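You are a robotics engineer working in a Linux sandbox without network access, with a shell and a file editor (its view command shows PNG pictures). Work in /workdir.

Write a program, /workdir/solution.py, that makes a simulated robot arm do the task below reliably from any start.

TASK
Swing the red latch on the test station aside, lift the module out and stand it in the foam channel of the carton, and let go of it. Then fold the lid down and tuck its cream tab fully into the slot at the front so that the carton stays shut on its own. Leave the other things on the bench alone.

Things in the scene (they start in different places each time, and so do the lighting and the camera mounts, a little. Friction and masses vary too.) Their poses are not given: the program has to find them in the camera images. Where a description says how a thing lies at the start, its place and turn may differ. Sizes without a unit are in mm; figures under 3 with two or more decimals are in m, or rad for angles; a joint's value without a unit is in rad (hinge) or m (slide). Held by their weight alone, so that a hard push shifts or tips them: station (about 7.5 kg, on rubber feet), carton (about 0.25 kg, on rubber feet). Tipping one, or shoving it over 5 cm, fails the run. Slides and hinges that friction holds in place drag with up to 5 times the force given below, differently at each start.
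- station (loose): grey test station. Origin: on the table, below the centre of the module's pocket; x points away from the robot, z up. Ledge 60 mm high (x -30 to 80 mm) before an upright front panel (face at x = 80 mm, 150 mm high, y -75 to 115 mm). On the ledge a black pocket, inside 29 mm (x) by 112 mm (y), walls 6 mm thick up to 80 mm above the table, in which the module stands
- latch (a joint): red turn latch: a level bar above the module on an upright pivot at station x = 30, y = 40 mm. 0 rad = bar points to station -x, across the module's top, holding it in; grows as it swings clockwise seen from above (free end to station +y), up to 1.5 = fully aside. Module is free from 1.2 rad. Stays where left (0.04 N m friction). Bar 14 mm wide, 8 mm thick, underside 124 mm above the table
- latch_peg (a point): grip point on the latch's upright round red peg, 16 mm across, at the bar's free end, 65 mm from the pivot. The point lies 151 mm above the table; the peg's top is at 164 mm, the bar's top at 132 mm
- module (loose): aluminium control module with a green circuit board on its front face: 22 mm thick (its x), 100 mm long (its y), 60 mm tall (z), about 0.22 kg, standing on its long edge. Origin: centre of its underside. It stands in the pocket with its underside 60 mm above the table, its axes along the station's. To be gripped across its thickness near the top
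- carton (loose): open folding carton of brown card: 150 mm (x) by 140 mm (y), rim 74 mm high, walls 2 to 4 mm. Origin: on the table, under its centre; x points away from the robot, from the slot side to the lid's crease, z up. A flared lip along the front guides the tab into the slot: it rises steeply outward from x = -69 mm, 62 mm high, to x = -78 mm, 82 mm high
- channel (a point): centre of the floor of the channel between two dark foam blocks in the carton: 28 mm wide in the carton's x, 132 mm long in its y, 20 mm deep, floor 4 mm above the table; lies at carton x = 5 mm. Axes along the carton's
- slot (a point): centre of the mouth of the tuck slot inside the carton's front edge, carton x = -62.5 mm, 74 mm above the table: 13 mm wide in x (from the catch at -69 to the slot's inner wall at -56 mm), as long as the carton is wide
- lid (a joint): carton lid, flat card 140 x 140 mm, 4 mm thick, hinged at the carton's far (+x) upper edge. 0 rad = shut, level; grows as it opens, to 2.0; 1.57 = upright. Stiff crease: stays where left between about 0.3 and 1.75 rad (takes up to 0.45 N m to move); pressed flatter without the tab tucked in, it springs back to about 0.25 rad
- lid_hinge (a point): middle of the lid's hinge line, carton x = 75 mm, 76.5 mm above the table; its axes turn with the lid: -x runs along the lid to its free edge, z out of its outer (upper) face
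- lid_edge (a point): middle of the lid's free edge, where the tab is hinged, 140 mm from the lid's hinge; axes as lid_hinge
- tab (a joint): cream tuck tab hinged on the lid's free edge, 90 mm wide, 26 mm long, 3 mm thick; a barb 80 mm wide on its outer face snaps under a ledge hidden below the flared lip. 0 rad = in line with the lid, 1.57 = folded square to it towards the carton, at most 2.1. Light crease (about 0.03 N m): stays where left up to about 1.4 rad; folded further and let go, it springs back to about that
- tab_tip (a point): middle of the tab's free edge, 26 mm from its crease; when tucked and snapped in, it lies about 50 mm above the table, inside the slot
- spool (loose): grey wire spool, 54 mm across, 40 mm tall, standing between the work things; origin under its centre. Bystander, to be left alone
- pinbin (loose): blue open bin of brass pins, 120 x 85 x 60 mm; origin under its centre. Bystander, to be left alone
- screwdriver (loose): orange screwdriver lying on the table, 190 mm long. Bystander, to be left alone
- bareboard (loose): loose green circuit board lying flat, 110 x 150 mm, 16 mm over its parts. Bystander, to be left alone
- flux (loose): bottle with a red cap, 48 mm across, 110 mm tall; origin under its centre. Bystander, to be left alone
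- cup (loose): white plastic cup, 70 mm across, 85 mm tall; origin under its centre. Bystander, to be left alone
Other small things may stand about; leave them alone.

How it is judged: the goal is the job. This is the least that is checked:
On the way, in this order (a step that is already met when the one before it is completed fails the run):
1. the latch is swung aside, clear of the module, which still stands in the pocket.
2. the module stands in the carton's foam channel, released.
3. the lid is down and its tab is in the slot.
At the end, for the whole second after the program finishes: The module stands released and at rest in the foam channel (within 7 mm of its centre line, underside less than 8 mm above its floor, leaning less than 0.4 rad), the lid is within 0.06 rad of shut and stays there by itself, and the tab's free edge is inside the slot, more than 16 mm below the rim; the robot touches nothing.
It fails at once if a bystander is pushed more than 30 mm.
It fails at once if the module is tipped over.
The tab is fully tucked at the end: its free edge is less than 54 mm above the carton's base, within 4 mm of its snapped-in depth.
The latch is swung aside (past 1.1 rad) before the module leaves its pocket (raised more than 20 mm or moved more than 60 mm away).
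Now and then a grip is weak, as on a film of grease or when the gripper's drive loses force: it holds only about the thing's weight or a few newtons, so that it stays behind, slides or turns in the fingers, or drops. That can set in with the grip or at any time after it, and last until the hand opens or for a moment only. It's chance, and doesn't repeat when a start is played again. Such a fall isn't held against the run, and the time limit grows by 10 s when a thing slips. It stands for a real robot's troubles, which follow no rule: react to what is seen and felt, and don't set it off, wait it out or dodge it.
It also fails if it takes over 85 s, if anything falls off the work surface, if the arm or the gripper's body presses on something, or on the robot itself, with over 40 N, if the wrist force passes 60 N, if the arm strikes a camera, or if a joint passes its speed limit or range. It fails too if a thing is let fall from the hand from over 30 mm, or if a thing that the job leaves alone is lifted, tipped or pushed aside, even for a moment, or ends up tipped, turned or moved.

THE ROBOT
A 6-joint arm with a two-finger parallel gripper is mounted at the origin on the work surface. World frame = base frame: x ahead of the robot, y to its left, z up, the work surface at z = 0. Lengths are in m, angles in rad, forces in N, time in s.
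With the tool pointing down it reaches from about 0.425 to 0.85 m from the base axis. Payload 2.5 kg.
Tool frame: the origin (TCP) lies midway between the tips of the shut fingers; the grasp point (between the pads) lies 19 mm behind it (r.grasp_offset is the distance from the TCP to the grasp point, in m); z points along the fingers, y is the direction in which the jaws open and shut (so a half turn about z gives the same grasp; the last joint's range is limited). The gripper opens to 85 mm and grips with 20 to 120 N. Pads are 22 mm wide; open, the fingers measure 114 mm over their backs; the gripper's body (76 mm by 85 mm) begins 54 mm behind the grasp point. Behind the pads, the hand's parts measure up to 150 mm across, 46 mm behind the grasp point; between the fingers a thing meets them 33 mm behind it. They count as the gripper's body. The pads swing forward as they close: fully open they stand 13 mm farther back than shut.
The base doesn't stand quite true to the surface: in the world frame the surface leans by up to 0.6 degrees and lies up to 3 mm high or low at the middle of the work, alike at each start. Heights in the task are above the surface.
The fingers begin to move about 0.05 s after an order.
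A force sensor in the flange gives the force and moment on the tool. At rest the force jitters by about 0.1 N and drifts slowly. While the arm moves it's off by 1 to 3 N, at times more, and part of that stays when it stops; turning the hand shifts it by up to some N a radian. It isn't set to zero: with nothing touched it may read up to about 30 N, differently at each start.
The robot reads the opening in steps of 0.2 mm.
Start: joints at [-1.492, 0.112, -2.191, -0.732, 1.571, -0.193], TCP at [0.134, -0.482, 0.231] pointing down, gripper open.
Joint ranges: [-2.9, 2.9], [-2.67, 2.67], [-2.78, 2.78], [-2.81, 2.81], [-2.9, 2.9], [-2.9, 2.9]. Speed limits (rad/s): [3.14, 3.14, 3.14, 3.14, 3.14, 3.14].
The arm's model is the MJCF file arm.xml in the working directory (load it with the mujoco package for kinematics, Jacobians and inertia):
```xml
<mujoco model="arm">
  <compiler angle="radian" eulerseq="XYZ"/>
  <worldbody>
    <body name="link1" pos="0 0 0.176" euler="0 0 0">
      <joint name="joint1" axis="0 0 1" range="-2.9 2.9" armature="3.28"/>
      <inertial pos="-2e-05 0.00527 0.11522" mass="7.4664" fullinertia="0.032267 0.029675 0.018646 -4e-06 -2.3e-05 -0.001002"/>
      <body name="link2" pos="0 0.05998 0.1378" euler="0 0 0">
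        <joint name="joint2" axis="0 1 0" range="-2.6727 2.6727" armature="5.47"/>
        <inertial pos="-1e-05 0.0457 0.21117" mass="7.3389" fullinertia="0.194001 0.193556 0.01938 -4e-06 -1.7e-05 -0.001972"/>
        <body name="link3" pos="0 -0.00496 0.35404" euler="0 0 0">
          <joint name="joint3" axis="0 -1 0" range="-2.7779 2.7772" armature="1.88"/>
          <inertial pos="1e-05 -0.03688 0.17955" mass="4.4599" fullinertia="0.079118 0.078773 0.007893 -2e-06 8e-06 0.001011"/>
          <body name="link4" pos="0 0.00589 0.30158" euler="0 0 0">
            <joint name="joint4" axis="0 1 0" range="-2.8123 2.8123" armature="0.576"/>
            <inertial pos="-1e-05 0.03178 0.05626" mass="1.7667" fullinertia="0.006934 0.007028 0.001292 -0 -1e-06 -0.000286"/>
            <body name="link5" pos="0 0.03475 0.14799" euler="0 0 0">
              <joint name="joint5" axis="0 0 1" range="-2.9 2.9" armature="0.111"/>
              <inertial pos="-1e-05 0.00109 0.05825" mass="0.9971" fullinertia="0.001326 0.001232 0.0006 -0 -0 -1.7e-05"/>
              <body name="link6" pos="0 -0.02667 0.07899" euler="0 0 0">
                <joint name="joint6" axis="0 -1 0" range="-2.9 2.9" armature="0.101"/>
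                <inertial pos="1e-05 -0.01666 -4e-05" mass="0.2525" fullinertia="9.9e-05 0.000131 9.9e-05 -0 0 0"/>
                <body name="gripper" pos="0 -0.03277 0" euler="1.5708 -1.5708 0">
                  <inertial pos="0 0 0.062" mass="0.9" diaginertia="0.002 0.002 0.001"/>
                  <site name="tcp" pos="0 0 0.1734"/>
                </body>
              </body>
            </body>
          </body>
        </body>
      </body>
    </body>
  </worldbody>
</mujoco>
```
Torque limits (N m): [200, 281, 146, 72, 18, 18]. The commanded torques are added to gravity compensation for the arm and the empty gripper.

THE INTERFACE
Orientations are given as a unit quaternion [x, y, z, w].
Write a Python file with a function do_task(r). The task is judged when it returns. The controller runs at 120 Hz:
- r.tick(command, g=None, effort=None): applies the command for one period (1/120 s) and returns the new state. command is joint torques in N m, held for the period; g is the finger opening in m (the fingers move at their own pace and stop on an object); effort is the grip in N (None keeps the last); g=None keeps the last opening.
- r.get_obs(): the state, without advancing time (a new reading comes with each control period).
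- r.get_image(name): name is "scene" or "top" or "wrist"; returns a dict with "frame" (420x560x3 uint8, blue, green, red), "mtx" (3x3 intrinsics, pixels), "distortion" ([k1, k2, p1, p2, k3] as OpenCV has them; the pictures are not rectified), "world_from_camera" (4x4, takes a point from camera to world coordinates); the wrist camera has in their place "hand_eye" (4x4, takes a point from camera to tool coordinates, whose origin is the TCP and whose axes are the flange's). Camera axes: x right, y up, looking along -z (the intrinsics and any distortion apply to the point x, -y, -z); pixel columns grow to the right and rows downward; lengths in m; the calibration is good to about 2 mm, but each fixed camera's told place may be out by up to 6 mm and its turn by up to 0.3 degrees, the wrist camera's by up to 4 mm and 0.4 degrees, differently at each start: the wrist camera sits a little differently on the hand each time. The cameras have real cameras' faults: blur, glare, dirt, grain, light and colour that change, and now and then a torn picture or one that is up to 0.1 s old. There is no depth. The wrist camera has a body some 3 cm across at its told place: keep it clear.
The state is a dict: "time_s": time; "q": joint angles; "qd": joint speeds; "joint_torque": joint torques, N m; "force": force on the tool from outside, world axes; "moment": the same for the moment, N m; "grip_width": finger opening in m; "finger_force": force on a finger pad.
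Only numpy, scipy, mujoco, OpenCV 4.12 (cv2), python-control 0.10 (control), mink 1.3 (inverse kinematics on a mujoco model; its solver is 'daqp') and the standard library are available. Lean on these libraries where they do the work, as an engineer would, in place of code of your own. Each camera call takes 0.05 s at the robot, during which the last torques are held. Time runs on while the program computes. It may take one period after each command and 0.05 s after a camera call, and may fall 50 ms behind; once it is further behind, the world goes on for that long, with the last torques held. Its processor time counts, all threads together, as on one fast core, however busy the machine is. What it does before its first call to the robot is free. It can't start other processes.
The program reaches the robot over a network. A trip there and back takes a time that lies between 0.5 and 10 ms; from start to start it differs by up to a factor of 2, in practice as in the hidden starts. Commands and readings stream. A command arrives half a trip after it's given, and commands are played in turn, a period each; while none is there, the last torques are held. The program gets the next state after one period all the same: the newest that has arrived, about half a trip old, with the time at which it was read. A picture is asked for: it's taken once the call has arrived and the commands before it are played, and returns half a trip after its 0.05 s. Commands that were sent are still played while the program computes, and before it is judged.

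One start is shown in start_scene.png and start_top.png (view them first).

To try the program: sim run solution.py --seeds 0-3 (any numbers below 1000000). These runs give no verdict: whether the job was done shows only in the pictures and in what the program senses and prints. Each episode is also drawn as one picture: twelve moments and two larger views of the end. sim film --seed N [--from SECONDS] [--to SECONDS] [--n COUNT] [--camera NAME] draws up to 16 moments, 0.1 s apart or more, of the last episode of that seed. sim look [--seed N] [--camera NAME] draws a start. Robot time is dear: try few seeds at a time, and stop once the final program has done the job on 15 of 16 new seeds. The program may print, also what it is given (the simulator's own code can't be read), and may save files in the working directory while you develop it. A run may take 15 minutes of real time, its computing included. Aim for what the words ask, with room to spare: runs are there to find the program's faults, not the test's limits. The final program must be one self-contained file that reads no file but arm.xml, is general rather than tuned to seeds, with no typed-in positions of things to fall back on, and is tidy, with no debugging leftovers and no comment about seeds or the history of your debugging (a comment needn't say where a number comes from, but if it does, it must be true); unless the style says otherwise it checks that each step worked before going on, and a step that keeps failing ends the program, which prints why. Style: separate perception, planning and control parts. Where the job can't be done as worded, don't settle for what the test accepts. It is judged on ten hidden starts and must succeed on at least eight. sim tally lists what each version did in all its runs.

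```bash
cd /workdir; ls -la; cat arm.xml | head -5; sim --help; nproc; python -V
```

View /workdir/start_scene.png

View /workdir/start_top.png

```text
total 528
drwxr-xr-x  3 agent agent   4096 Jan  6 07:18 .
drwxr-xr-x 23 root  root    4096 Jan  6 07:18 ..
-rw-r--r--  1 agent agent   2103 Jan  1  1970 arm.xml
drwxr-xr-x  2 agent agent   4096 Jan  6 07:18 pics
-rw-r--r--  1 agent agent 297607 Jan  1  1970 start_scene.png
-rw-r--r--  1 agent agent 224907 Jan  1  1970 start_top.png
<mujoco model="arm">
  <compiler angle="radian" eulerseq="XYZ"/>
  <worldbody>
    <body name="link1" pos="0 0 0.176" euler="0 0 0">
      <joint name="joint1" axis="0 0 1" range="-2.9 2.9" armature="3.28"/>
usage: sim [-h] {run,look,film,tally} ...

positional arguments:
  {run,look,film,tally}

options:
  -h, --help            show this help message and exit
4
Python 3.13.15
```

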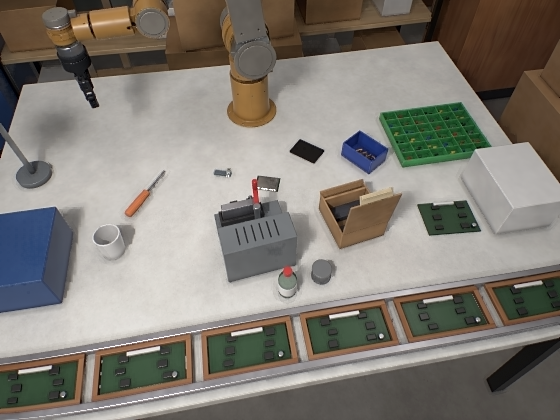

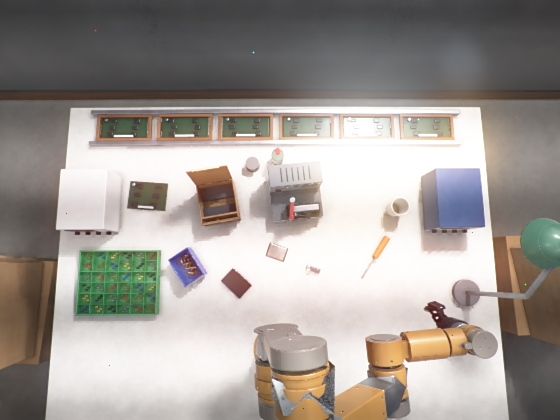

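```bash
cd /workdir; sim run -h; sim look -h; sim film -h; sim tally; ls pics; for s in 1 2 3 4 5 6; do sim look --seed $s --camera top; done; sim look --seed 1 --camera wrist; ls pics
```

```text
usage: sim run [-h] [--seeds SEEDS] [--film] program

positional arguments:
  program

options:
  -h, --help     show this help message and exit
  --seeds SEEDS
  --film
usage: sim look [-h] [--seed SEED] [--camera CAMERA]

options:
  -h, --help       show this help message and exit
  --seed SEED
  --camera CAMERA
usage: sim film [-h] [--seed SEED] [--from START] [--to STOP] [--n N]
                [--camera CAMERA]

options:
  -h, --help       show this help message and exit
  --seed SEED
  --from START
  --to STOP
  --n N
  --camera CAMERA
no runs yet
picture: /workdir/pics/look_1.png
picture: /workdir/pics/look_2.png
picture: /workdir/pics/look_3.png
picture: /workdir/pics/look_4.png
picture: /workdir/pics/look_5.png
picture: /workdir/pics/look_6.png
picture: /workdir/pics/look_7.png
look_1.png
look_2.png
look_3.png
look_4.png
look_5.png
look_6.png
look_7.png
```

```bash
cd /workdir; python -c "
import cv2,numpy as np
I=[cv2.imread(f'pics/look_{i}.png') for i in range(1,8)]
print([i.shape for i in I])
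cv2.imwrite('m.png',np.vstack([np.hstack(I[0:3]),np.hstack(I[3:6])]))"
```

View /workdir/m.png

View /workdir/pics/look_7.png

```text
[(420, 560, 3), (420, 560, 3), (420, 560, 3), (420, 560, 3), (420, 560, 3), (420, 560, 3), (420, 560, 3)]
```

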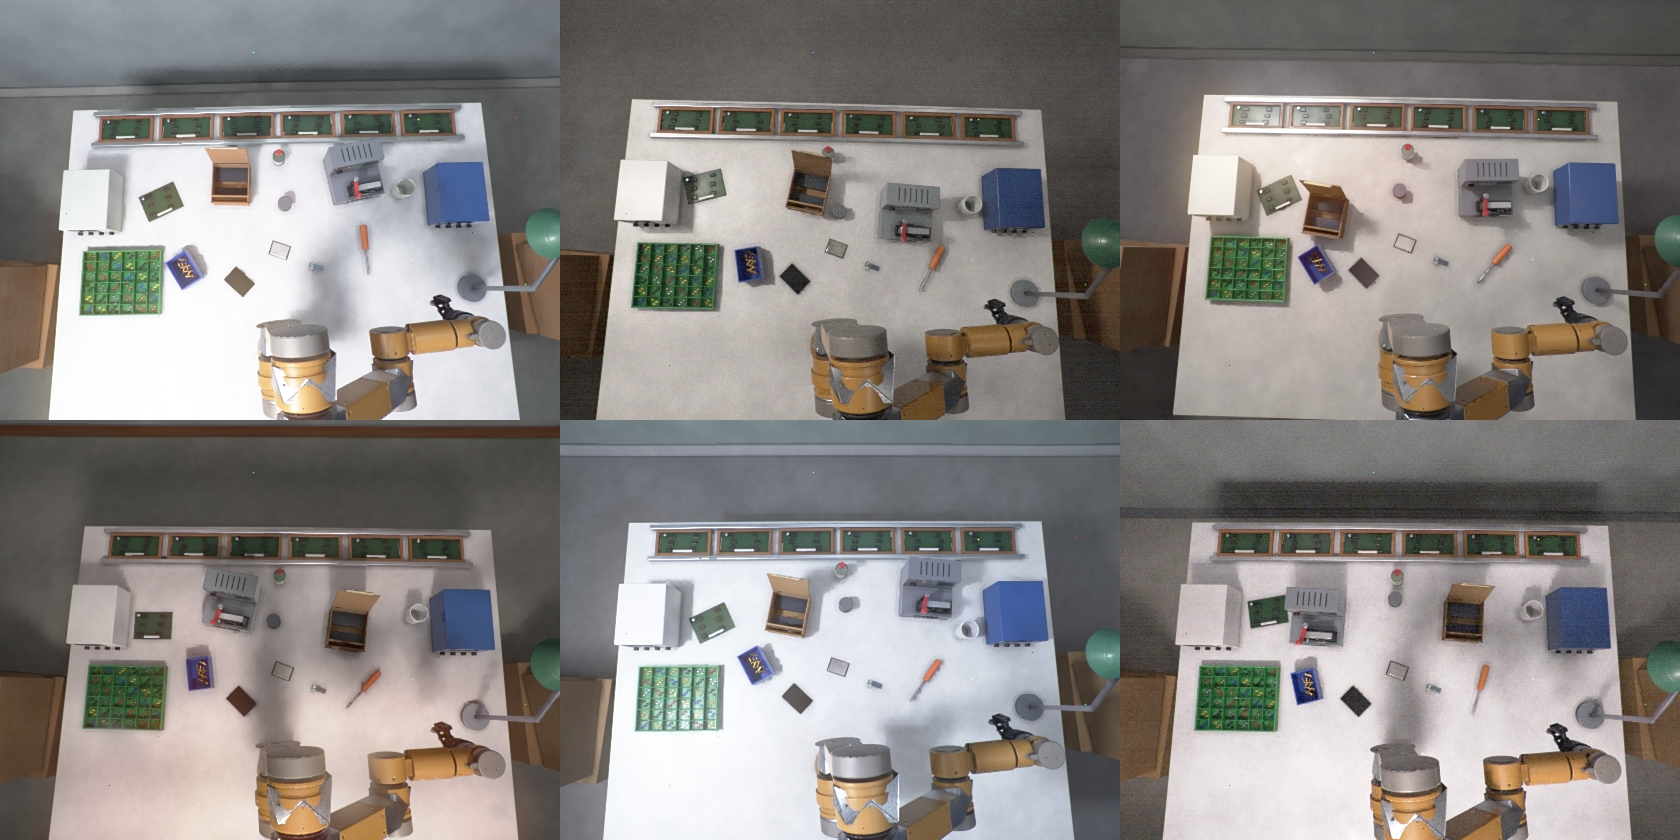

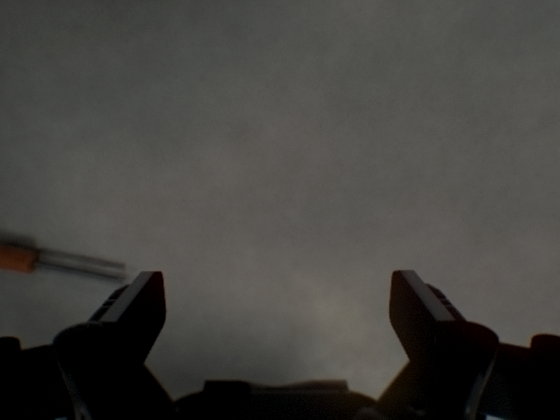

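```bash
cd /workdir; mkdir -p d; cat > p0.py <<'E'
import numpy as np, pickle, os, time
def do_task(r):
    np.set_printoptions(precision=4,suppress=True)
    print(r.get_obs(), r.grasp_offset, [a for a in dir(r) if not a.startswith('_')])
    out={}
    for n in ['top','scene','wrist']:
        im=r.get_image(n); out[n]=im
        print(n,{k:v for k,v in im.items() if k!='frame'})
    for i in range(5): print(r.tick(np.zeros(6)))
    pickle.dump(out,open(f'd/p0_{time.time_ns()}.pkl','wb'))
E
sim run p0.py --seeds 0-1; ls d pics
```

```text
seed 0: ran (1.52 s)
  peaks (forces smoothed over 0.04 s; joint_speed as a share of its limit): {'wrist_N': 1.32, 'joint_speed': 0.03}
  printed:
    {'time_s': 0.0, 'q': array([-1.4925,  0.1163, -2.1984, -0.7269,  1.5708, -0.1925]), 'qd': array([ 0.0005, -0.0003, -0.0011, -0.0004, -0.0009, -0.    ]), 'joint_torque': array([  0.0596, -25.1847,  20.301 ,  -6.1138,   0.0009,   0.0057]), 'force': array([  3.9196,   7.3405, -12.283 ]), 'moment': array([ 0.2445, -0.0164,  0.0689]), 'finger_force': 0.0, 'grip_width': 0.085484} 0.0187 ['IKError', 'get_image', 'get_obs', 'grasp_offset', 'tick']
    top {'mtx': array([[341.3462,   0.    , 278.5113],
           [  0.    , 340.9262, 211.2325],
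           [  0.    ,   0.    ,   1.    ]]), 'distortion': array([-0.0535,  0.0622,  0.    ,  0.0009, -0.0204]), 'world_from_camera': array([[-0.0073,  0.9898, -0.142 ,  0.3224],
           [-1.    , -0.0073,  0.0005, -0.0021],
           [-0.0005,  0.142 ,  0.9899,  1.2921],
           [ 0.    ,  0.    ,  0.    ,  1.    ]])}
    scene {'mtx': array([[430.85  ,   0.    , 278.7125],
           [  0.    , 430.85  , 175.375 ],
           [  0.    ,   0.    ,   1.    ]]), 'distortion': array([ 0.16, -0.22,  0.  ,  0.  ,  0.  ]), 'world_from_camera': array([[ 0.1793, -0.7743,  0.6069,  1.212 ],
           [ 0.9838,  0.1369, -0.116 , -0.1279],
           [ 0.0067,  0.6178,  0.7863,  1.1116],
           [ 0.    ,  0.    ,  0.    ,  1.    ]])}
    wrist {'mtx': array([[375.515 ,   0.    , 279.5   ],
           [  0.    , 376.5417, 209.5   ],
           [  0.    ,   0.    ,   1.    ]]), 'distortion': array([-0.0516,  0.06  ,  0.    ,  0.    ,  0.    ]), 'hand_eye': array([[ 0.0005,  0.9659,  0.2589,  0.0666],
           [ 1.    , -0.0004, -0.0007, -0.0018],
           [-0.0005,  0.2589, -0.9659, -0.1422],
           [ 0.    ,  0.    ,  0.    ,  1.    ]])}
    {'time_s': 0.175, 'q': array([-1.4925,  0.1163, -2.1984, -0.7269,  1.5708, -0.1925]), 'qd': array([-0.    ,  0.0002,  0.0001, -0.0007,  0.0009, -0.0008]), 'joint_torque': array([  0.0637, -24.9329,  19.9191,  -5.5405,  -0.0001,  -0.0014]), 'force': array([  3.9035,   7.4805, -12.1814]), 'moment': array([ 0.2417, -0.0121,  0.0745]), 'finger_force': 0.0, 'grip_width': 0.085484}
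    {'time_s': 0.1833, 'q': array([-1.4925,  0.1163, -2.1984, -0.7269,  1.5708, -0.1925]), 'qd': array([-0.0009,  0.0006, -0.0009,  0.    , -0.0005,  0.001 ]), 'joint_torque': array([  0.0469, -24.9011,  19.8757,  -5.5485,   0.0171,   0.0009]), 'force': array([  3.9828,   7.5178, -12.2375]), 'moment': array([ 0.2481, -0.0182,  0.0718]), 'finger_force': 0.0, 'grip_width': 0.085484}
    {'time_s': 0.1917, 'q': array([-1.4925,  0.1163, -2.1984, -0.7269,  1.5708, -0.1925]), 'qd': array([-0.0008, -0.0011, -0.0003,  0.0002,  0.0008, -0.0004]), 'joint_torque': array([  0.0526, -24.9023,  19.8916,  -5.5495,  -0.001 ,   0.0105]), 'force': array([  3.982 ,   7.377 , -12.2127]), 'moment': array([ 0.2505, -0.0141,  0.0762]), 'finger_force': 0.0, 'grip_width': 0.085484}
    {'time_s': 0.2, 'q': array([-1.4925,  0.1163, -2.1984, -0.7269,  1.5708, -0.1925]), 'qd': array([-0.    , -0.    , -0.0005, -0.0008, -0.0013,  0.0002]), 'joint_torque': array([  0.0288, -24.8874,  19.875 ,  -5.5444,   0.0238,   0.0262]), 'force': array([  3.5284,   7.2432, -12.5822]), 'moment': array([ 0.2432, -0.0146,  0.0708]), 'finger_force': 0.0, 'grip_width': 0.085484}
    {'time_s': 0.2083, 'q': array([-1.4925,  0.1163, -2.1984, -0.7269,  1.5708, -0.1925]), 'qd': array([ 0.0004, -0.0005,  0.0003,  0.0012,  0.0003,  0.0005]), 'joint_torque': array([  0.0385, -24.9123,  19.8632,  -5.545 ,  -0.0127,   0.0109]), 'force': array([  3.8328,   7.322 , -12.1251]), 'moment': array([ 0.2416, -0.0082,  0.0706]), 'finger_force': 0.0, 'grip_width': 0.085484}
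seed 1: ran (1.52 s)
  peaks (forces smoothed over 0.04 s; joint_speed as a share of its limit): {'wrist_N': 1.32, 'joint_speed': 0.03}
  printed:
    {'time_s': 0.0, 'q': array([-1.4925,  0.1163, -2.1984, -0.7269,  1.5708, -0.1925]), 'qd': array([-0.0002,  0.0002, -0.0009, -0.    ,  0.0011,  0.0009]), 'joint_torque': array([  0.0627, -25.2034,  20.3081,  -6.1117,   0.0166,   0.0133]), 'force': array([ 1.0398, -7.1354, -3.171 ]), 'moment': array([ 0.0205, -0.0024,  0.0221]), 'finger_force': 0.0, 'grip_width': 0.085484} 0.0187 ['IKError', 'get_image', 'get_obs', 'grasp_offset', 'tick']
    top {'mtx': array([[341.3462,   0.    , 278.5113],
           [  0.    , 340.9262, 211.2325],
           [  0.    ,   0.    ,   1.    ]]), 'distortion': array([-0.0535,  0.0622,  0.    ,  0.0009, -0.0204]), 'world_from_camera': array([[-0.02  ,  0.9884, -0.1507,  0.305 ],
           [-0.9998, -0.0207, -0.0031,  0.0084],
           [-0.0062,  0.1506,  0.9886,  1.3133],
           [ 0.    ,  0.    ,  0.    ,  1.    ]])}
    scene {'mtx': array([[430.85  ,   0.    , 278.7125],
           [  0.    , 430.85  , 175.375 ],
           [  0.    ,   0.    ,   1.    ]]), 'distortion': array([ 0.16, -0.22,  0.  ,  0.  ,  0.  ]), 'world_from_camera': array([[ 0.2151, -0.7566,  0.6175,  1.2146],
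           [ 0.9766,  0.1609, -0.143 , -0.1492],
           [ 0.0088,  0.6338,  0.7735,  1.0732],
           [ 0.    ,  0.    ,  0.    ,  1.    ]])}
    wrist {'mtx': array([[375.515 ,   0.    , 279.5   ],
           [  0.    , 376.5417, 209.5   ],
           [  0.    ,   0.    ,   1.    ]]), 'distortion': array([-0.0516,  0.06  ,  0.    ,  0.    ,  0.    ]), 'hand_eye': array([[ 0.0005,  0.9659,  0.2589,  0.0666],
           [ 1.    , -0.0004, -0.0007, -0.0018],
           [-0.0005,  0.2589, -0.9659, -0.1422],
           [ 0.    ,  0.    ,  0.    ,  1.    ]])}
    {'time_s': 0.175, 'q': array([-1.4925,  0.1163, -2.1984, -0.7269,  1.5708, -0.1925]), 'qd': array([ 0.0004, -0.0005, -0.0007,  0.0007, -0.0004,  0.001 ]), 'joint_torque': array([  0.0599, -24.897 ,  19.9065,  -5.52  ,  -0.008 ,  -0.0011]), 'force': array([ 1.0862, -7.1844, -3.3414]), 'moment': array([0.0229, 0.0014, 0.009 ]), 'finger_force': 0.0, 'grip_width': 0.085484}
    {'time_s': 0.1833, 'q': array([-1.4925,  0.1163, -2.1984, -0.7269,  1.5708, -0.1925]), 'qd': array([ 0.0004, -0.0002, -0.0009,  0.0003, -0.0005,  0.    ]), 'joint_torque': array([  0.0592, -24.9253,  19.8507,  -5.5145,  -0.0145,  -0.0051]), 'force': array([ 1.1292, -7.0106, -3.0666]), 'moment': array([ 0.013 , -0.0056,  0.0098]), 'finger_force': 0.0, 'grip_width': 0.085484}
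    {'time_s': 0.1917, 'q': array([-1.4925,  0.1163, -2.1984, -0.7269,  1.5708, -0.1925]), 'qd': array([-0.0001, -0.001 , -0.0004,  0.0001, -0.0005,  0.0002]), 'joint_torque': array([  0.0473, -24.9137,  19.8714,  -5.5338,   0.0069,  -0.0098]), 'force': array([ 1.0922, -7.1344, -3.2733]), 'moment': array([ 0.0141, -0.006 ,  0.0218]), 'finger_force': 0.0, 'grip_width': 0.085484}
    {'time_s': 0.2, 'q': array([-1.4925,  0.1163, -2.1984, -0.7269,  1.5708, -0.1925]), 'qd': array([-0.0007,  0.0006, -0.0001,  0.0007,  0.0008, -0.0008]), 'joint_torque': array([  0.0402, -24.9098,  19.8883,  -5.5282,   0.0007,   0.0021]), 'force': array([ 0.9294, -7.2511, -3.3844]), 'moment': array([ 0.0121, -0.0045,  0.0175]), 'finger_force': 0.0, 'grip_width': 0.085484}
    {'time_s': 0.2083, 'q': array([-1.4925,  0.1163, -2.1984, -0.7269,  1.5708, -0.1925]), 'qd': array([-0.0001, -0.0001,  0.0001,  0.0005, -0.0003,  0.001 ]), 'joint_torque': array([  0.0463, -24.9237,  19.8989,  -5.555 ,   0.003 ,  -0.0092]), 'force': array([ 0.8926, -7.1432, -3.1962]), 'moment': array([ 0.0127, -0.0064,  0.0185]), 'finger_force': 0.0, 'grip_width': 0.085484}
seed 0 drawn, picture: /workdir/pics/film_2_0.png
seed 1 drawn, picture: /workdir/pics/film_2_1.png
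2 run
d:
p0_1799219948955282330.pkl
p0_1799219949685244192.pkl

pics:
film_2_0.png
film_2_1.png
look_1.png
look_2.png
look_3.png
look_4.png
look_5.png
look_6.png
look_7.png
```

```bash
cd /workdir; cat > k.py <<'E'
import mujoco,numpy as np
np.set_printoptions(precision=3,suppress=True)
m=mujoco.MjModel.from_xml_path('arm.xml');d=mujoco.MjData(m)
for q in ([-1.492, 0.112, -2.191, -0.732, 1.571, -0.193],[0,-.3,-1.8,0.07,1.571,0],[0,-.3,-1.8,0.07,1.571,1.57],[0,0.5,-1.5,-0.43,1.571,0]):
    d.qpos[:]=q;mujoco.mj_forward(m,d);print(d.site_xpos[0],'\n',d.site_xmat[0].reshape(3,3));print(d.xpos[1:])
    M=np.zeros((6,6));mujoco.mj_fullM(m,d,M) if mujoco.__version__>='3.10' and 0 else None
print(mujoco.__version__, mujoco.mj_fullM.__doc__)
import mink,inspect;print(inspect.signature(mink.solve_ik),inspect.signature(mink.FrameTask))
E
python k.py
```

View /workdir/pics/film_2_0.png

```text
[ 0.134 -0.482  0.231] 
 [[ 0.268 -0.963  0.   ]
 [-0.963 -0.268  0.   ]
 [-0.    -0.    -1.   ]]
[[ 0.     0.     0.176]
 [ 0.06   0.005  0.314]
 [ 0.058 -0.035  0.666]
 [ 0.081 -0.258  0.464]
 [ 0.128 -0.403  0.464]
 [ 0.134 -0.482  0.437]
 [ 0.134 -0.482  0.405]]
[0.423 0.096 0.441] 
 [[ 1.    -0.     0.001]
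 [-0.    -1.     0.   ]
 [ 0.001 -0.    -1.   ]]
[[ 0.     0.     0.176]
 [ 0.     0.06   0.314]
 [-0.105  0.055  0.652]
 [ 0.196  0.061  0.673]
 [ 0.344  0.096  0.673]
 [ 0.423  0.096  0.647]
 [ 0.423  0.096  0.614]]
[0.423 0.096 0.441] 
 [[ 0.001 -1.     0.001]
 [-1.    -0.001  0.   ]
 [-0.    -0.001 -1.   ]]
[[ 0.     0.     0.176]
 [ 0.     0.06   0.314]
 [-0.105  0.055  0.652]
 [ 0.196  0.061  0.673]
 [ 0.344  0.096  0.673]
 [ 0.423  0.096  0.647]
 [ 0.423  0.096  0.614]]
[0.671 0.096 0.266] 
 [[ 1.    -0.     0.001]
 [-0.    -1.     0.   ]
 [ 0.001 -0.    -1.   ]]
[[0.    0.    0.176]
 [0.    0.06  0.314]
 [0.17  0.055 0.624]
 [0.444 0.061 0.499]
 [0.592 0.096 0.499]
 [0.671 0.096 0.473]
 [0.671 0.096 0.44 ]]
3.10.0 mj_fullM(m: mujoco._structs.MjModel, d: mujoco._structs.MjData, dst: typing.Annotated[numpy.typing.NDArray[numpy.float64], "[m, n]", "flags.writeable", "flags.c_contiguous"]) -> None

Convert sparse inertia matrix into full (i.e. dense) matrix.

(configuration: mink.configuration.Configuration, tasks: Sequence[mink.tasks.task.BaseTask], dt: float, solver: str, damping: float = 1e-12, safety_break: bool = False, limits: Optional[Sequence[mink.limits.limit.Limit]] = None, constraints: Optional[Sequence[mink.tasks.task.Task]] = None, **kwargs) -> numpy.ndarray (frame_name: 'str | int', frame_type: 'str', position_cost: 'npt.ArrayLike', orientation_cost: 'npt.ArrayLike', gain: 'float' = 1.0, lm_damping: 'float' = 0.0)
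```

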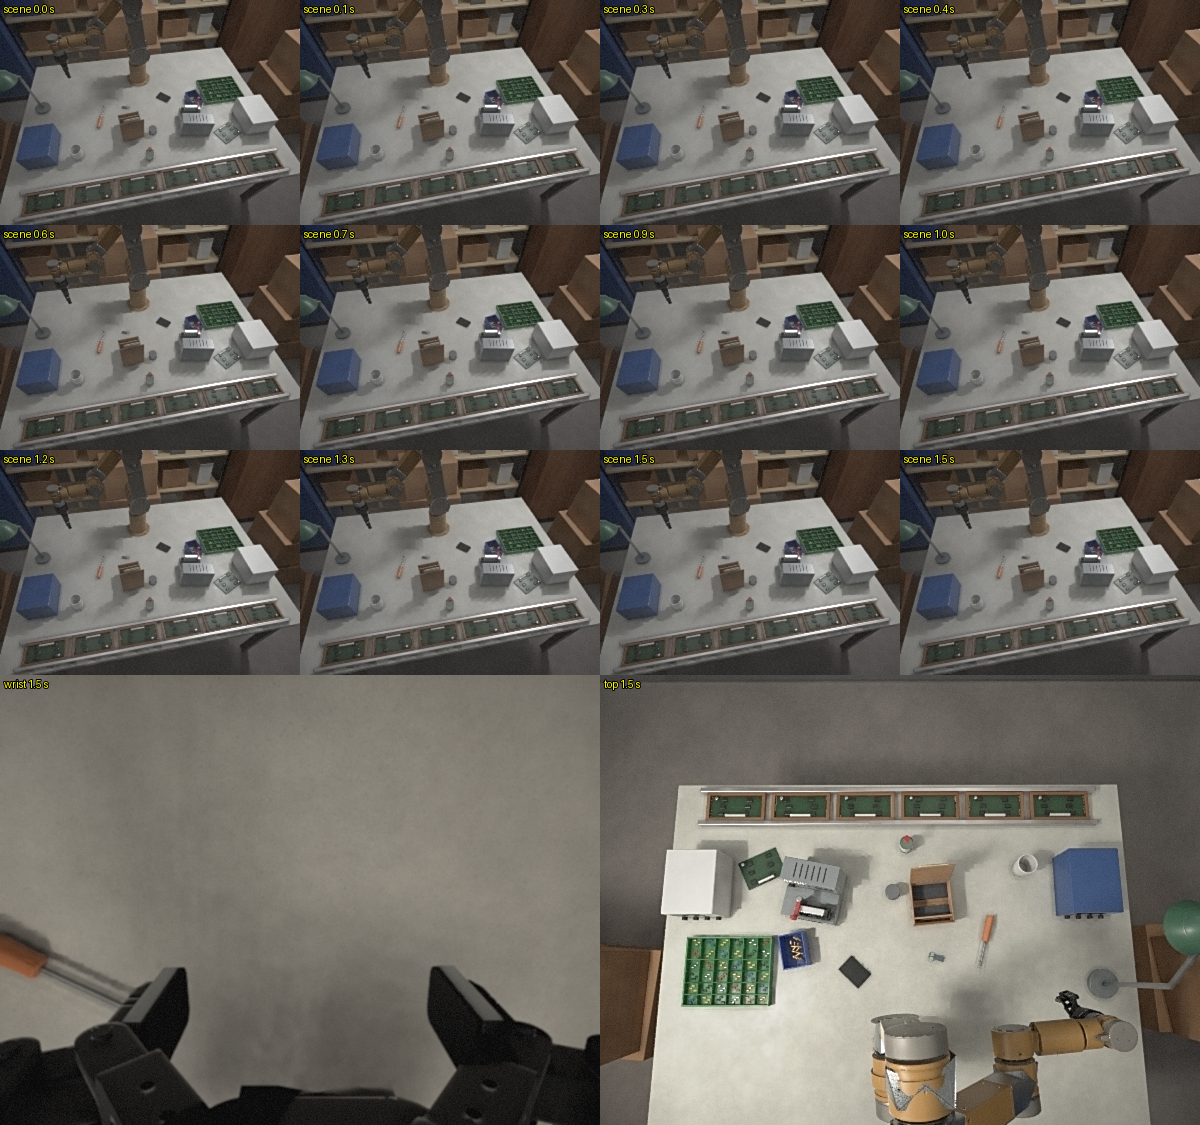

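```bash
cd /workdir; cat > ctl.py <<'E'
import cv2
import mink
import mujoco
import numpy as np
from scipy.spatial.transform import Rotation

DT = 1 / 120

def transform(pos=(0, 0, 0), rot=None):
    T = np.eye(4)
    T[:3, 3] = pos
    if rot is not None:
        T[:3, :3] = rot
    return T

def rot_z(a): return Rotation.from_rotvec([0, 0, a]).as_matrix()
def rot_y(a): return Rotation.from_rotvec([0, a, 0]).as_matrix()
DOWN = np.diag([1., -1., -1.])
def tool(pos, yaw, pitch=0.0):
    return transform(pos, rot_y(pitch) @ rot_z(yaw) @ DOWN)

class Kinematics:
    def __init__(self):
        self.model = mujoco.MjModel.from_xml_path("arm.xml")
        self.model.opt.gravity[:] = 0
        self.data = mujoco.MjData(self.model)
        self.config = mink.Configuration(self.model)
        self.task = mink.FrameTask("tcp", "site", 1.0, 0.3)
    def pose(self, q):
        self.data.qpos[:] = q
        mujoco.mj_kinematics(self.model, self.data)
        return transform(self.data.site_xpos[0], self.data.site_xmat[0].reshape(3, 3))
    def dynamics(self, q, qd):
        self.data.qpos[:], self.data.qvel[:] = q, qd
        mujoco.mj_forward(self.model, self.data)
        M = np.zeros((6, 6))
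        mujoco.mj_fullM(self.model, self.data, M)
        return M, self.data.qfrc_bias.copy()
    def solve(self, T, q):
        self.config.update(q)
        self.task.set_target(mink.SE3.from_matrix(T))
        for _ in range(60):
            v = mink.solve_ik(self.config, [self.task], 1.0, "daqp", damping=1e-6)
            big = np.abs(v).max()
            self.config.integrate_inplace(v * min(1, 0.4 / (big + 1e-12)), 1.0)
            if big < 1e-3: break
        return self.config.q.copy()

class Arm:
    W = np.array([20, 20, 20, 22, 24, 24.])
    def __init__(self, r, kin):
        self.r, self.kin = r, kin
        self.obs = r.get_obs()
        self.q_ref = self.obs['q'].copy()
        self.bias = np.zeros(6)
        self.log = []
        self.g=None
    def step(self, q, qd=np.zeros(6), qdd=np.zeros(6)):
        o = self.obs
        M, c = self.kin.dynamics(o['q'], qd)
        e, ed = q - o['q'], qd - o['qd']
        Kp = M*np.outer(self.W,self.W); s=np.sqrt(self.W); Kd=M*np.outer(s,s)*1.7
        self.bias += Kp @ e * 4 * DT
        tau = M @ qdd + c + Kp @ e + Kd @ ed + self.bias
        self.q_ref = q
        self.obs = self.r.tick(tau, self.g)
        self.log.append(np.r_[o['time_s'], q, qd, qdd, o['q'], o['qd'], tau, M@qdd+c, o['force'], o['joint_torque'],o['grip_width']])
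    def hold(self, t):
        for _ in range(int(t / DT)): self.step(self.q_ref)
    def movej(self, q1, vmax=1.3):
        q0 = self.q_ref; d = q1 - q0
        T = max(1.875 * np.abs(d).max() / vmax, 0.8); n = int(T / DT); T = n * DT
        for i in range(1, n + 1):
            u = i / n
            self.step(q0 + d * (10*u**3-15*u**4+6*u**5), d * (30*u**2-60*u**3+30*u**4) / T, d * (60*u-180*u**2+120*u**3) / T**2)
E
cat > p1.py <<'E'
import pickle,time
def do_task(r):
    kin=Kinematics(); a=Arm(r,kin)
    out=[]
    def snap(n,tag):
        im=r.get_image(n); im=dict(im); im['q']=a.obs['q'].copy(); im['T']=kin.pose(im['q']); im['tag']=tag; im['name']=n; out.append(im)
    snap('top','top');snap('scene','scene')
    def go(p,yaw,pitch=0):
        az=np.arctan2(p[1],p[0]); q=kin.solve(tool(p,yaw,pitch),np.array([az,.3,-1.5,-.2,1.57,az-yaw])); a.movej(q); a.hold(.4)
    q=a.q_ref.copy(); T=kin.pose(q); T[2,3]+=.08; a.movej(kin.solve(T,q))
    for nm,(x,y) in zip('CS',POS):
        for i,(dx,dy,z,yaw,pt) in enumerate([(-.03,0,.28,0,0),(0,0,.28,1.57,0),(-.08,0,.22,1.57,-.35),(-.02,0,.2,1.57,0),(0,0,.28,-1.57,0),(-.02,.08,.26,-1.57,0)]):
            go([x+dx,y+dy,z],yaw,pt); snap('wrist',f'{nm}{i}')
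    for g in (0.045,0.022,0.0):
        a.g=g;a.hold(.8);snap('wrist',f'g{g}')
    pickle.dump((out,np.array(a.log)),open(f'd/p1_{SEED}.pkl','wb'))
E
cat > t.py <<'E'
import pickle,glob,numpy as np,cv2
for f in sorted(glob.glob('d/p0*')):
    im=pickle.load(open(f,'rb'))['top']
    T=im['world_from_camera']
    pts=[(310,208),(198,216)] if T[2,3]<1.3 else [(231,182),(365,188)]
    for p,z in zip(pts,(.05,.12)):
        n=cv2.undistortPoints(np.array([[p]],float),im['mtx'],im['distortion'])[0,0]
        d=T[:3,:3]@[n[0],-n[1],-1]; print(T[:3,3]+d*(z-T[2,3])/d[2])
E
python t.py
```

```text
[0.61394871 0.1908065  0.05      ]
[ 0.5646356  -0.29886688  0.12      ]
[ 0.5117821  -0.11879202  0.05      ]
[0.47588036 0.27710622 0.12      ]
```

```bash
cd /workdir; (cat ctl.py; echo "SEED=1;POS=[(.614,.19),(.565,-.3)]"; cat p1.py) > run.py; sim run run.py --seeds 1; cat > mont.py <<'E'
import pickle,sys,cv2,numpy as np
def mont(I,n,f):
    while len(I)%n: I.append(I[0]*0)
    cv2.imwrite(f,np.vstack([np.hstack(I[i:i+n]) for i in range(0,len(I),n)]))
if __name__=='__main__':
    o,_=pickle.load(open(sys.argv[1],'rb'))
    mont([i['frame'] for i in o if i['tag'][0]=='C'],3,'m.png'); mont([i['frame'] for i in o if i['tag'][0] in 'Sg'],3,'m2.png')
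E
python mont.py d/p1_1.pkl
```

View /workdir/m.png

View /workdir/m2.png

```text
seed 1: ran (36.16 s)
  peaks (forces smoothed over 0.04 s; joint_speed as a share of its limit): {'wrist_N': 1.52, 'joint_speed': 0.42}
seed 1 drawn, picture: /workdir/pics/film_3_1.png
1 run
```

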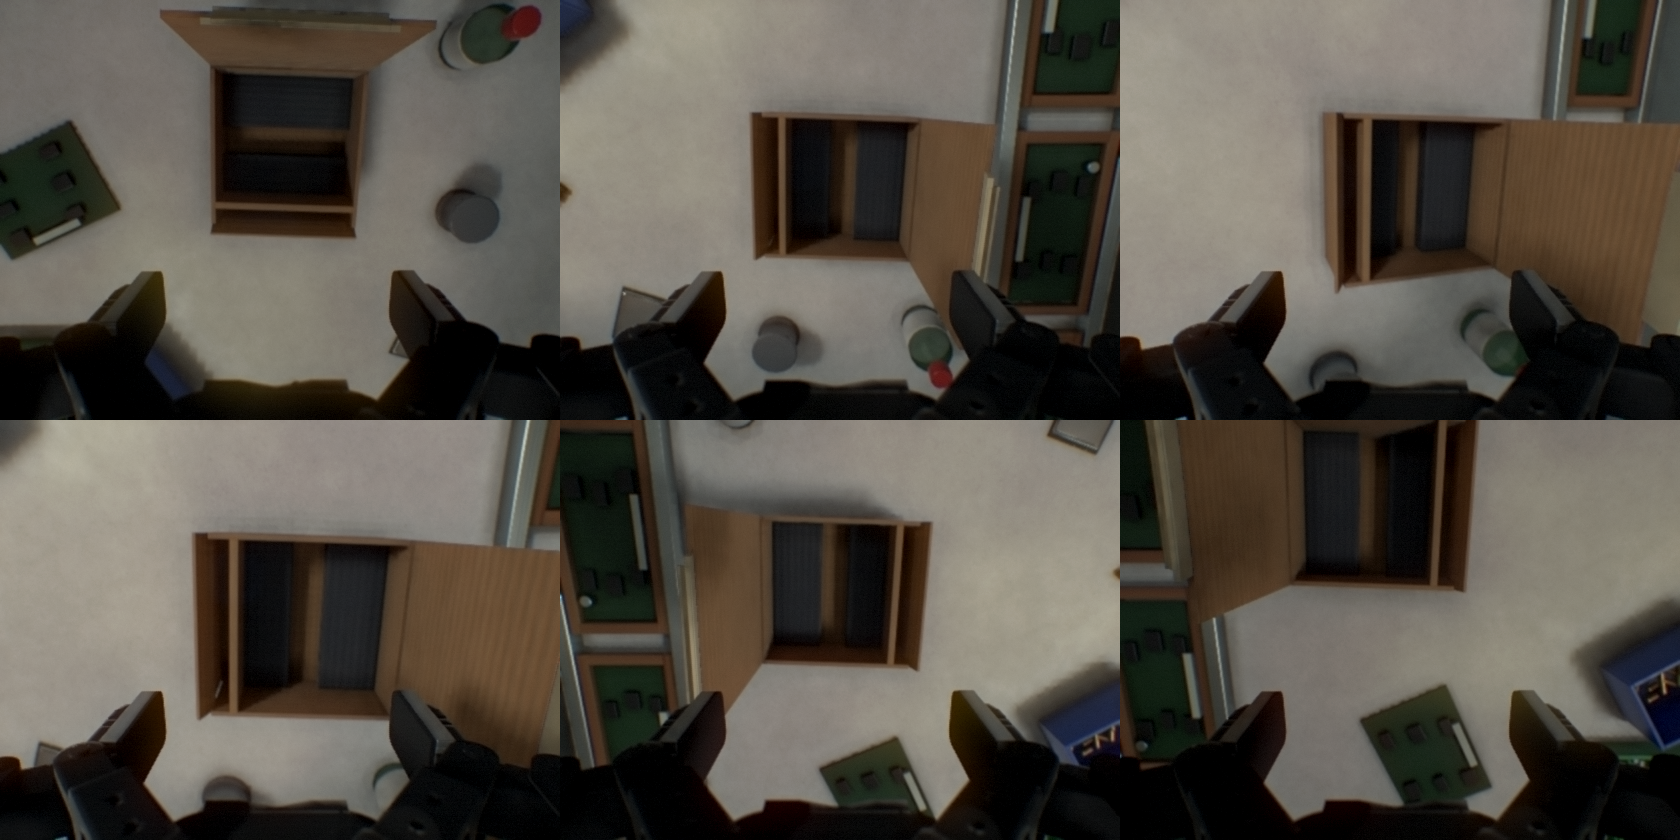

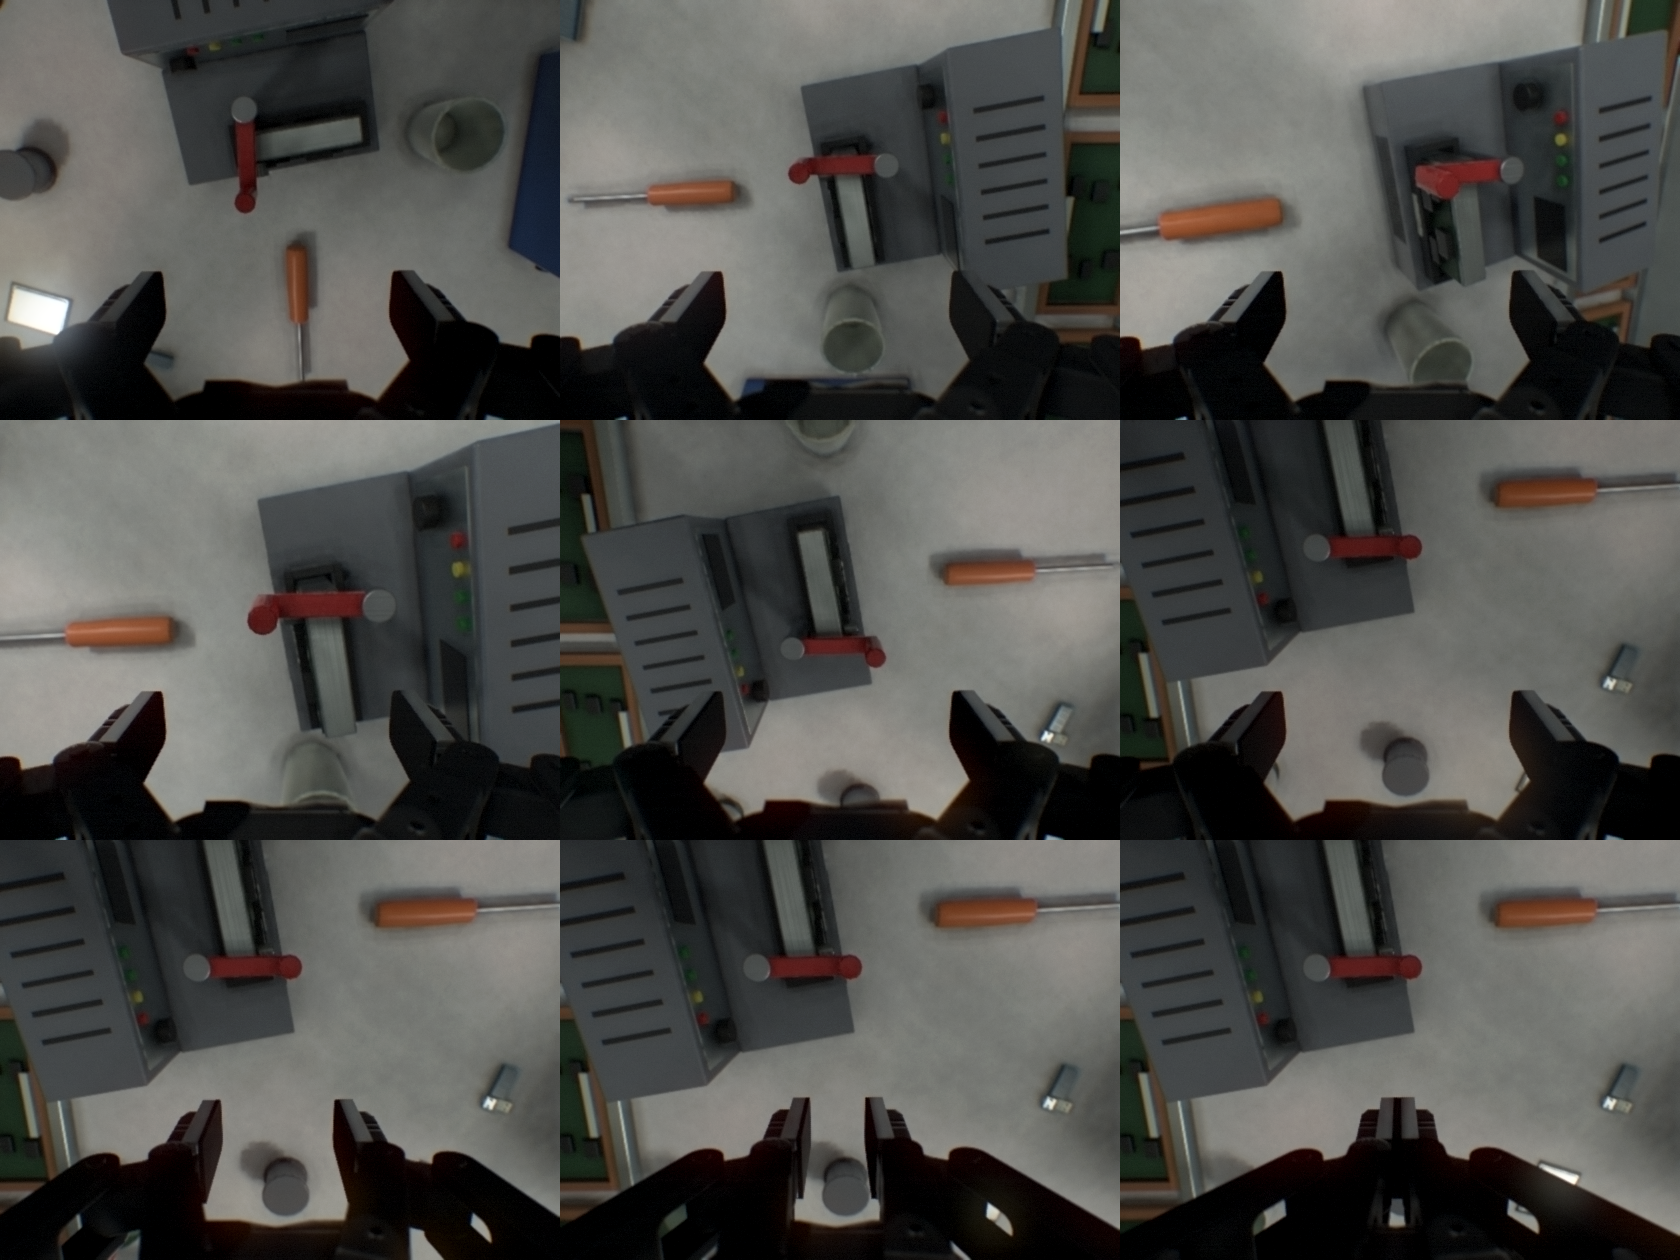

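```bash
cd /workdir; python -c "import matplotlib; print('mpl')"; cat > an.py <<'E'
import pickle,numpy as np,cv2
from ctl import *
np.set_printoptions(precision=3,suppress=True,linewidth=160)
def plot(t,Y,f,names=None):
    H=150;W=1600;im=np.full((H*len(Y),W,3),255,np.uint8)
    for k,ys in enumerate(Y):
        ys=np.atleast_2d(ys);lo,hi=ys.min(),ys.max()+1e-9
        X=(t-t[0])/(t[-1]-t[0])*(W-1)
        for s in range(int(np.ceil(t[0])),int(t[-1])+1):
            x=int((s-t[0])/(t[-1]-t[0])*(W-1));cv2.line(im,(x,k*H),(x,k*H+H),(230,230,230));cv2.putText(im,str(s),(x,k*H+H-3),0,.35,(100,100,100))
        y0=int(k*H+(hi)/(hi-lo)*(H-10)+5)
        if lo<0<hi: cv2.line(im,(0,y0),(W,y0),(200,200,200))
        for y,c in zip(ys,[(0,0,255),(0,160,0),(255,0,0),(0,0,0)]):
            cv2.polylines(im,[np.c_[X,k*H+(hi-y)/(hi-lo)*(H-10)+5].astype(np.int32)],False,c)
        cv2.putText(im,f'{names[k] if names else k} [{lo:.4g},{hi:.4g}]',(5,k*H+15),0,.5,(0,0,0));cv2.line(im,(0,k*H),(W,k*H),(0,0,0))
    cv2.imwrite(f,im)
if __name__=='__main__':
    o,L=pickle.load(open('d/p1_1.pkl','rb'))
    t=L[:,0];qr,qdr,qddr,q,qd,tau,ff=[L[:,1+6*i:7+6*i] for i in range(7)]
    k=Kinematics()
    E=np.array([k.pose(a)[:3,3]-k.pose(b)[:3,3] for a,b in zip(q,qr)])*1000
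    plot(t,[E.T,L[:,43:46].T]+[np.array([(tau-ff)[:,j],qd[:,j]*np.abs(tau-ff)[:,j].max()]) for j in range(6)],'m.png')
    for j in range(6):
        s=np.abs(qd[:,j])>.04
        A=np.c_[np.sign(qd[:,j]),qd[:,j],np.ones(len(t)),ff[:,j]][s]
        if s.sum()>10:
            x=np.linalg.lstsq(A,(tau-ff)[s,j],rcond=None)[0];print(j,x,np.std(A@x-(tau-ff)[s,j]))
    print(np.unique(np.round(np.diff(t),4),return_counts=True))
E
python an.py
```

View /workdir/m.png

```text
mpl
0 [2.794 2.295 0.015 0.009] 0.43367156384484046
1 [5.979 0.736 0.052 0.028] 0.5916106274947981
2 [ 2.548  0.857 -0.069  0.031] 0.3200520081070792
3 [ 1.652  0.912 -0.031  0.064] 0.13500204418069894
4 [ 0.351  0.181 -0.002  0.193] 0.023364445161028504
5 [ 0.356  0.17  -0.001  0.026] 0.013967662207166155
(array([0.008, 0.008, 0.067, 0.067, 0.075, 0.125]), array([2694, 1349,    4,    5,    5,    1]))
```

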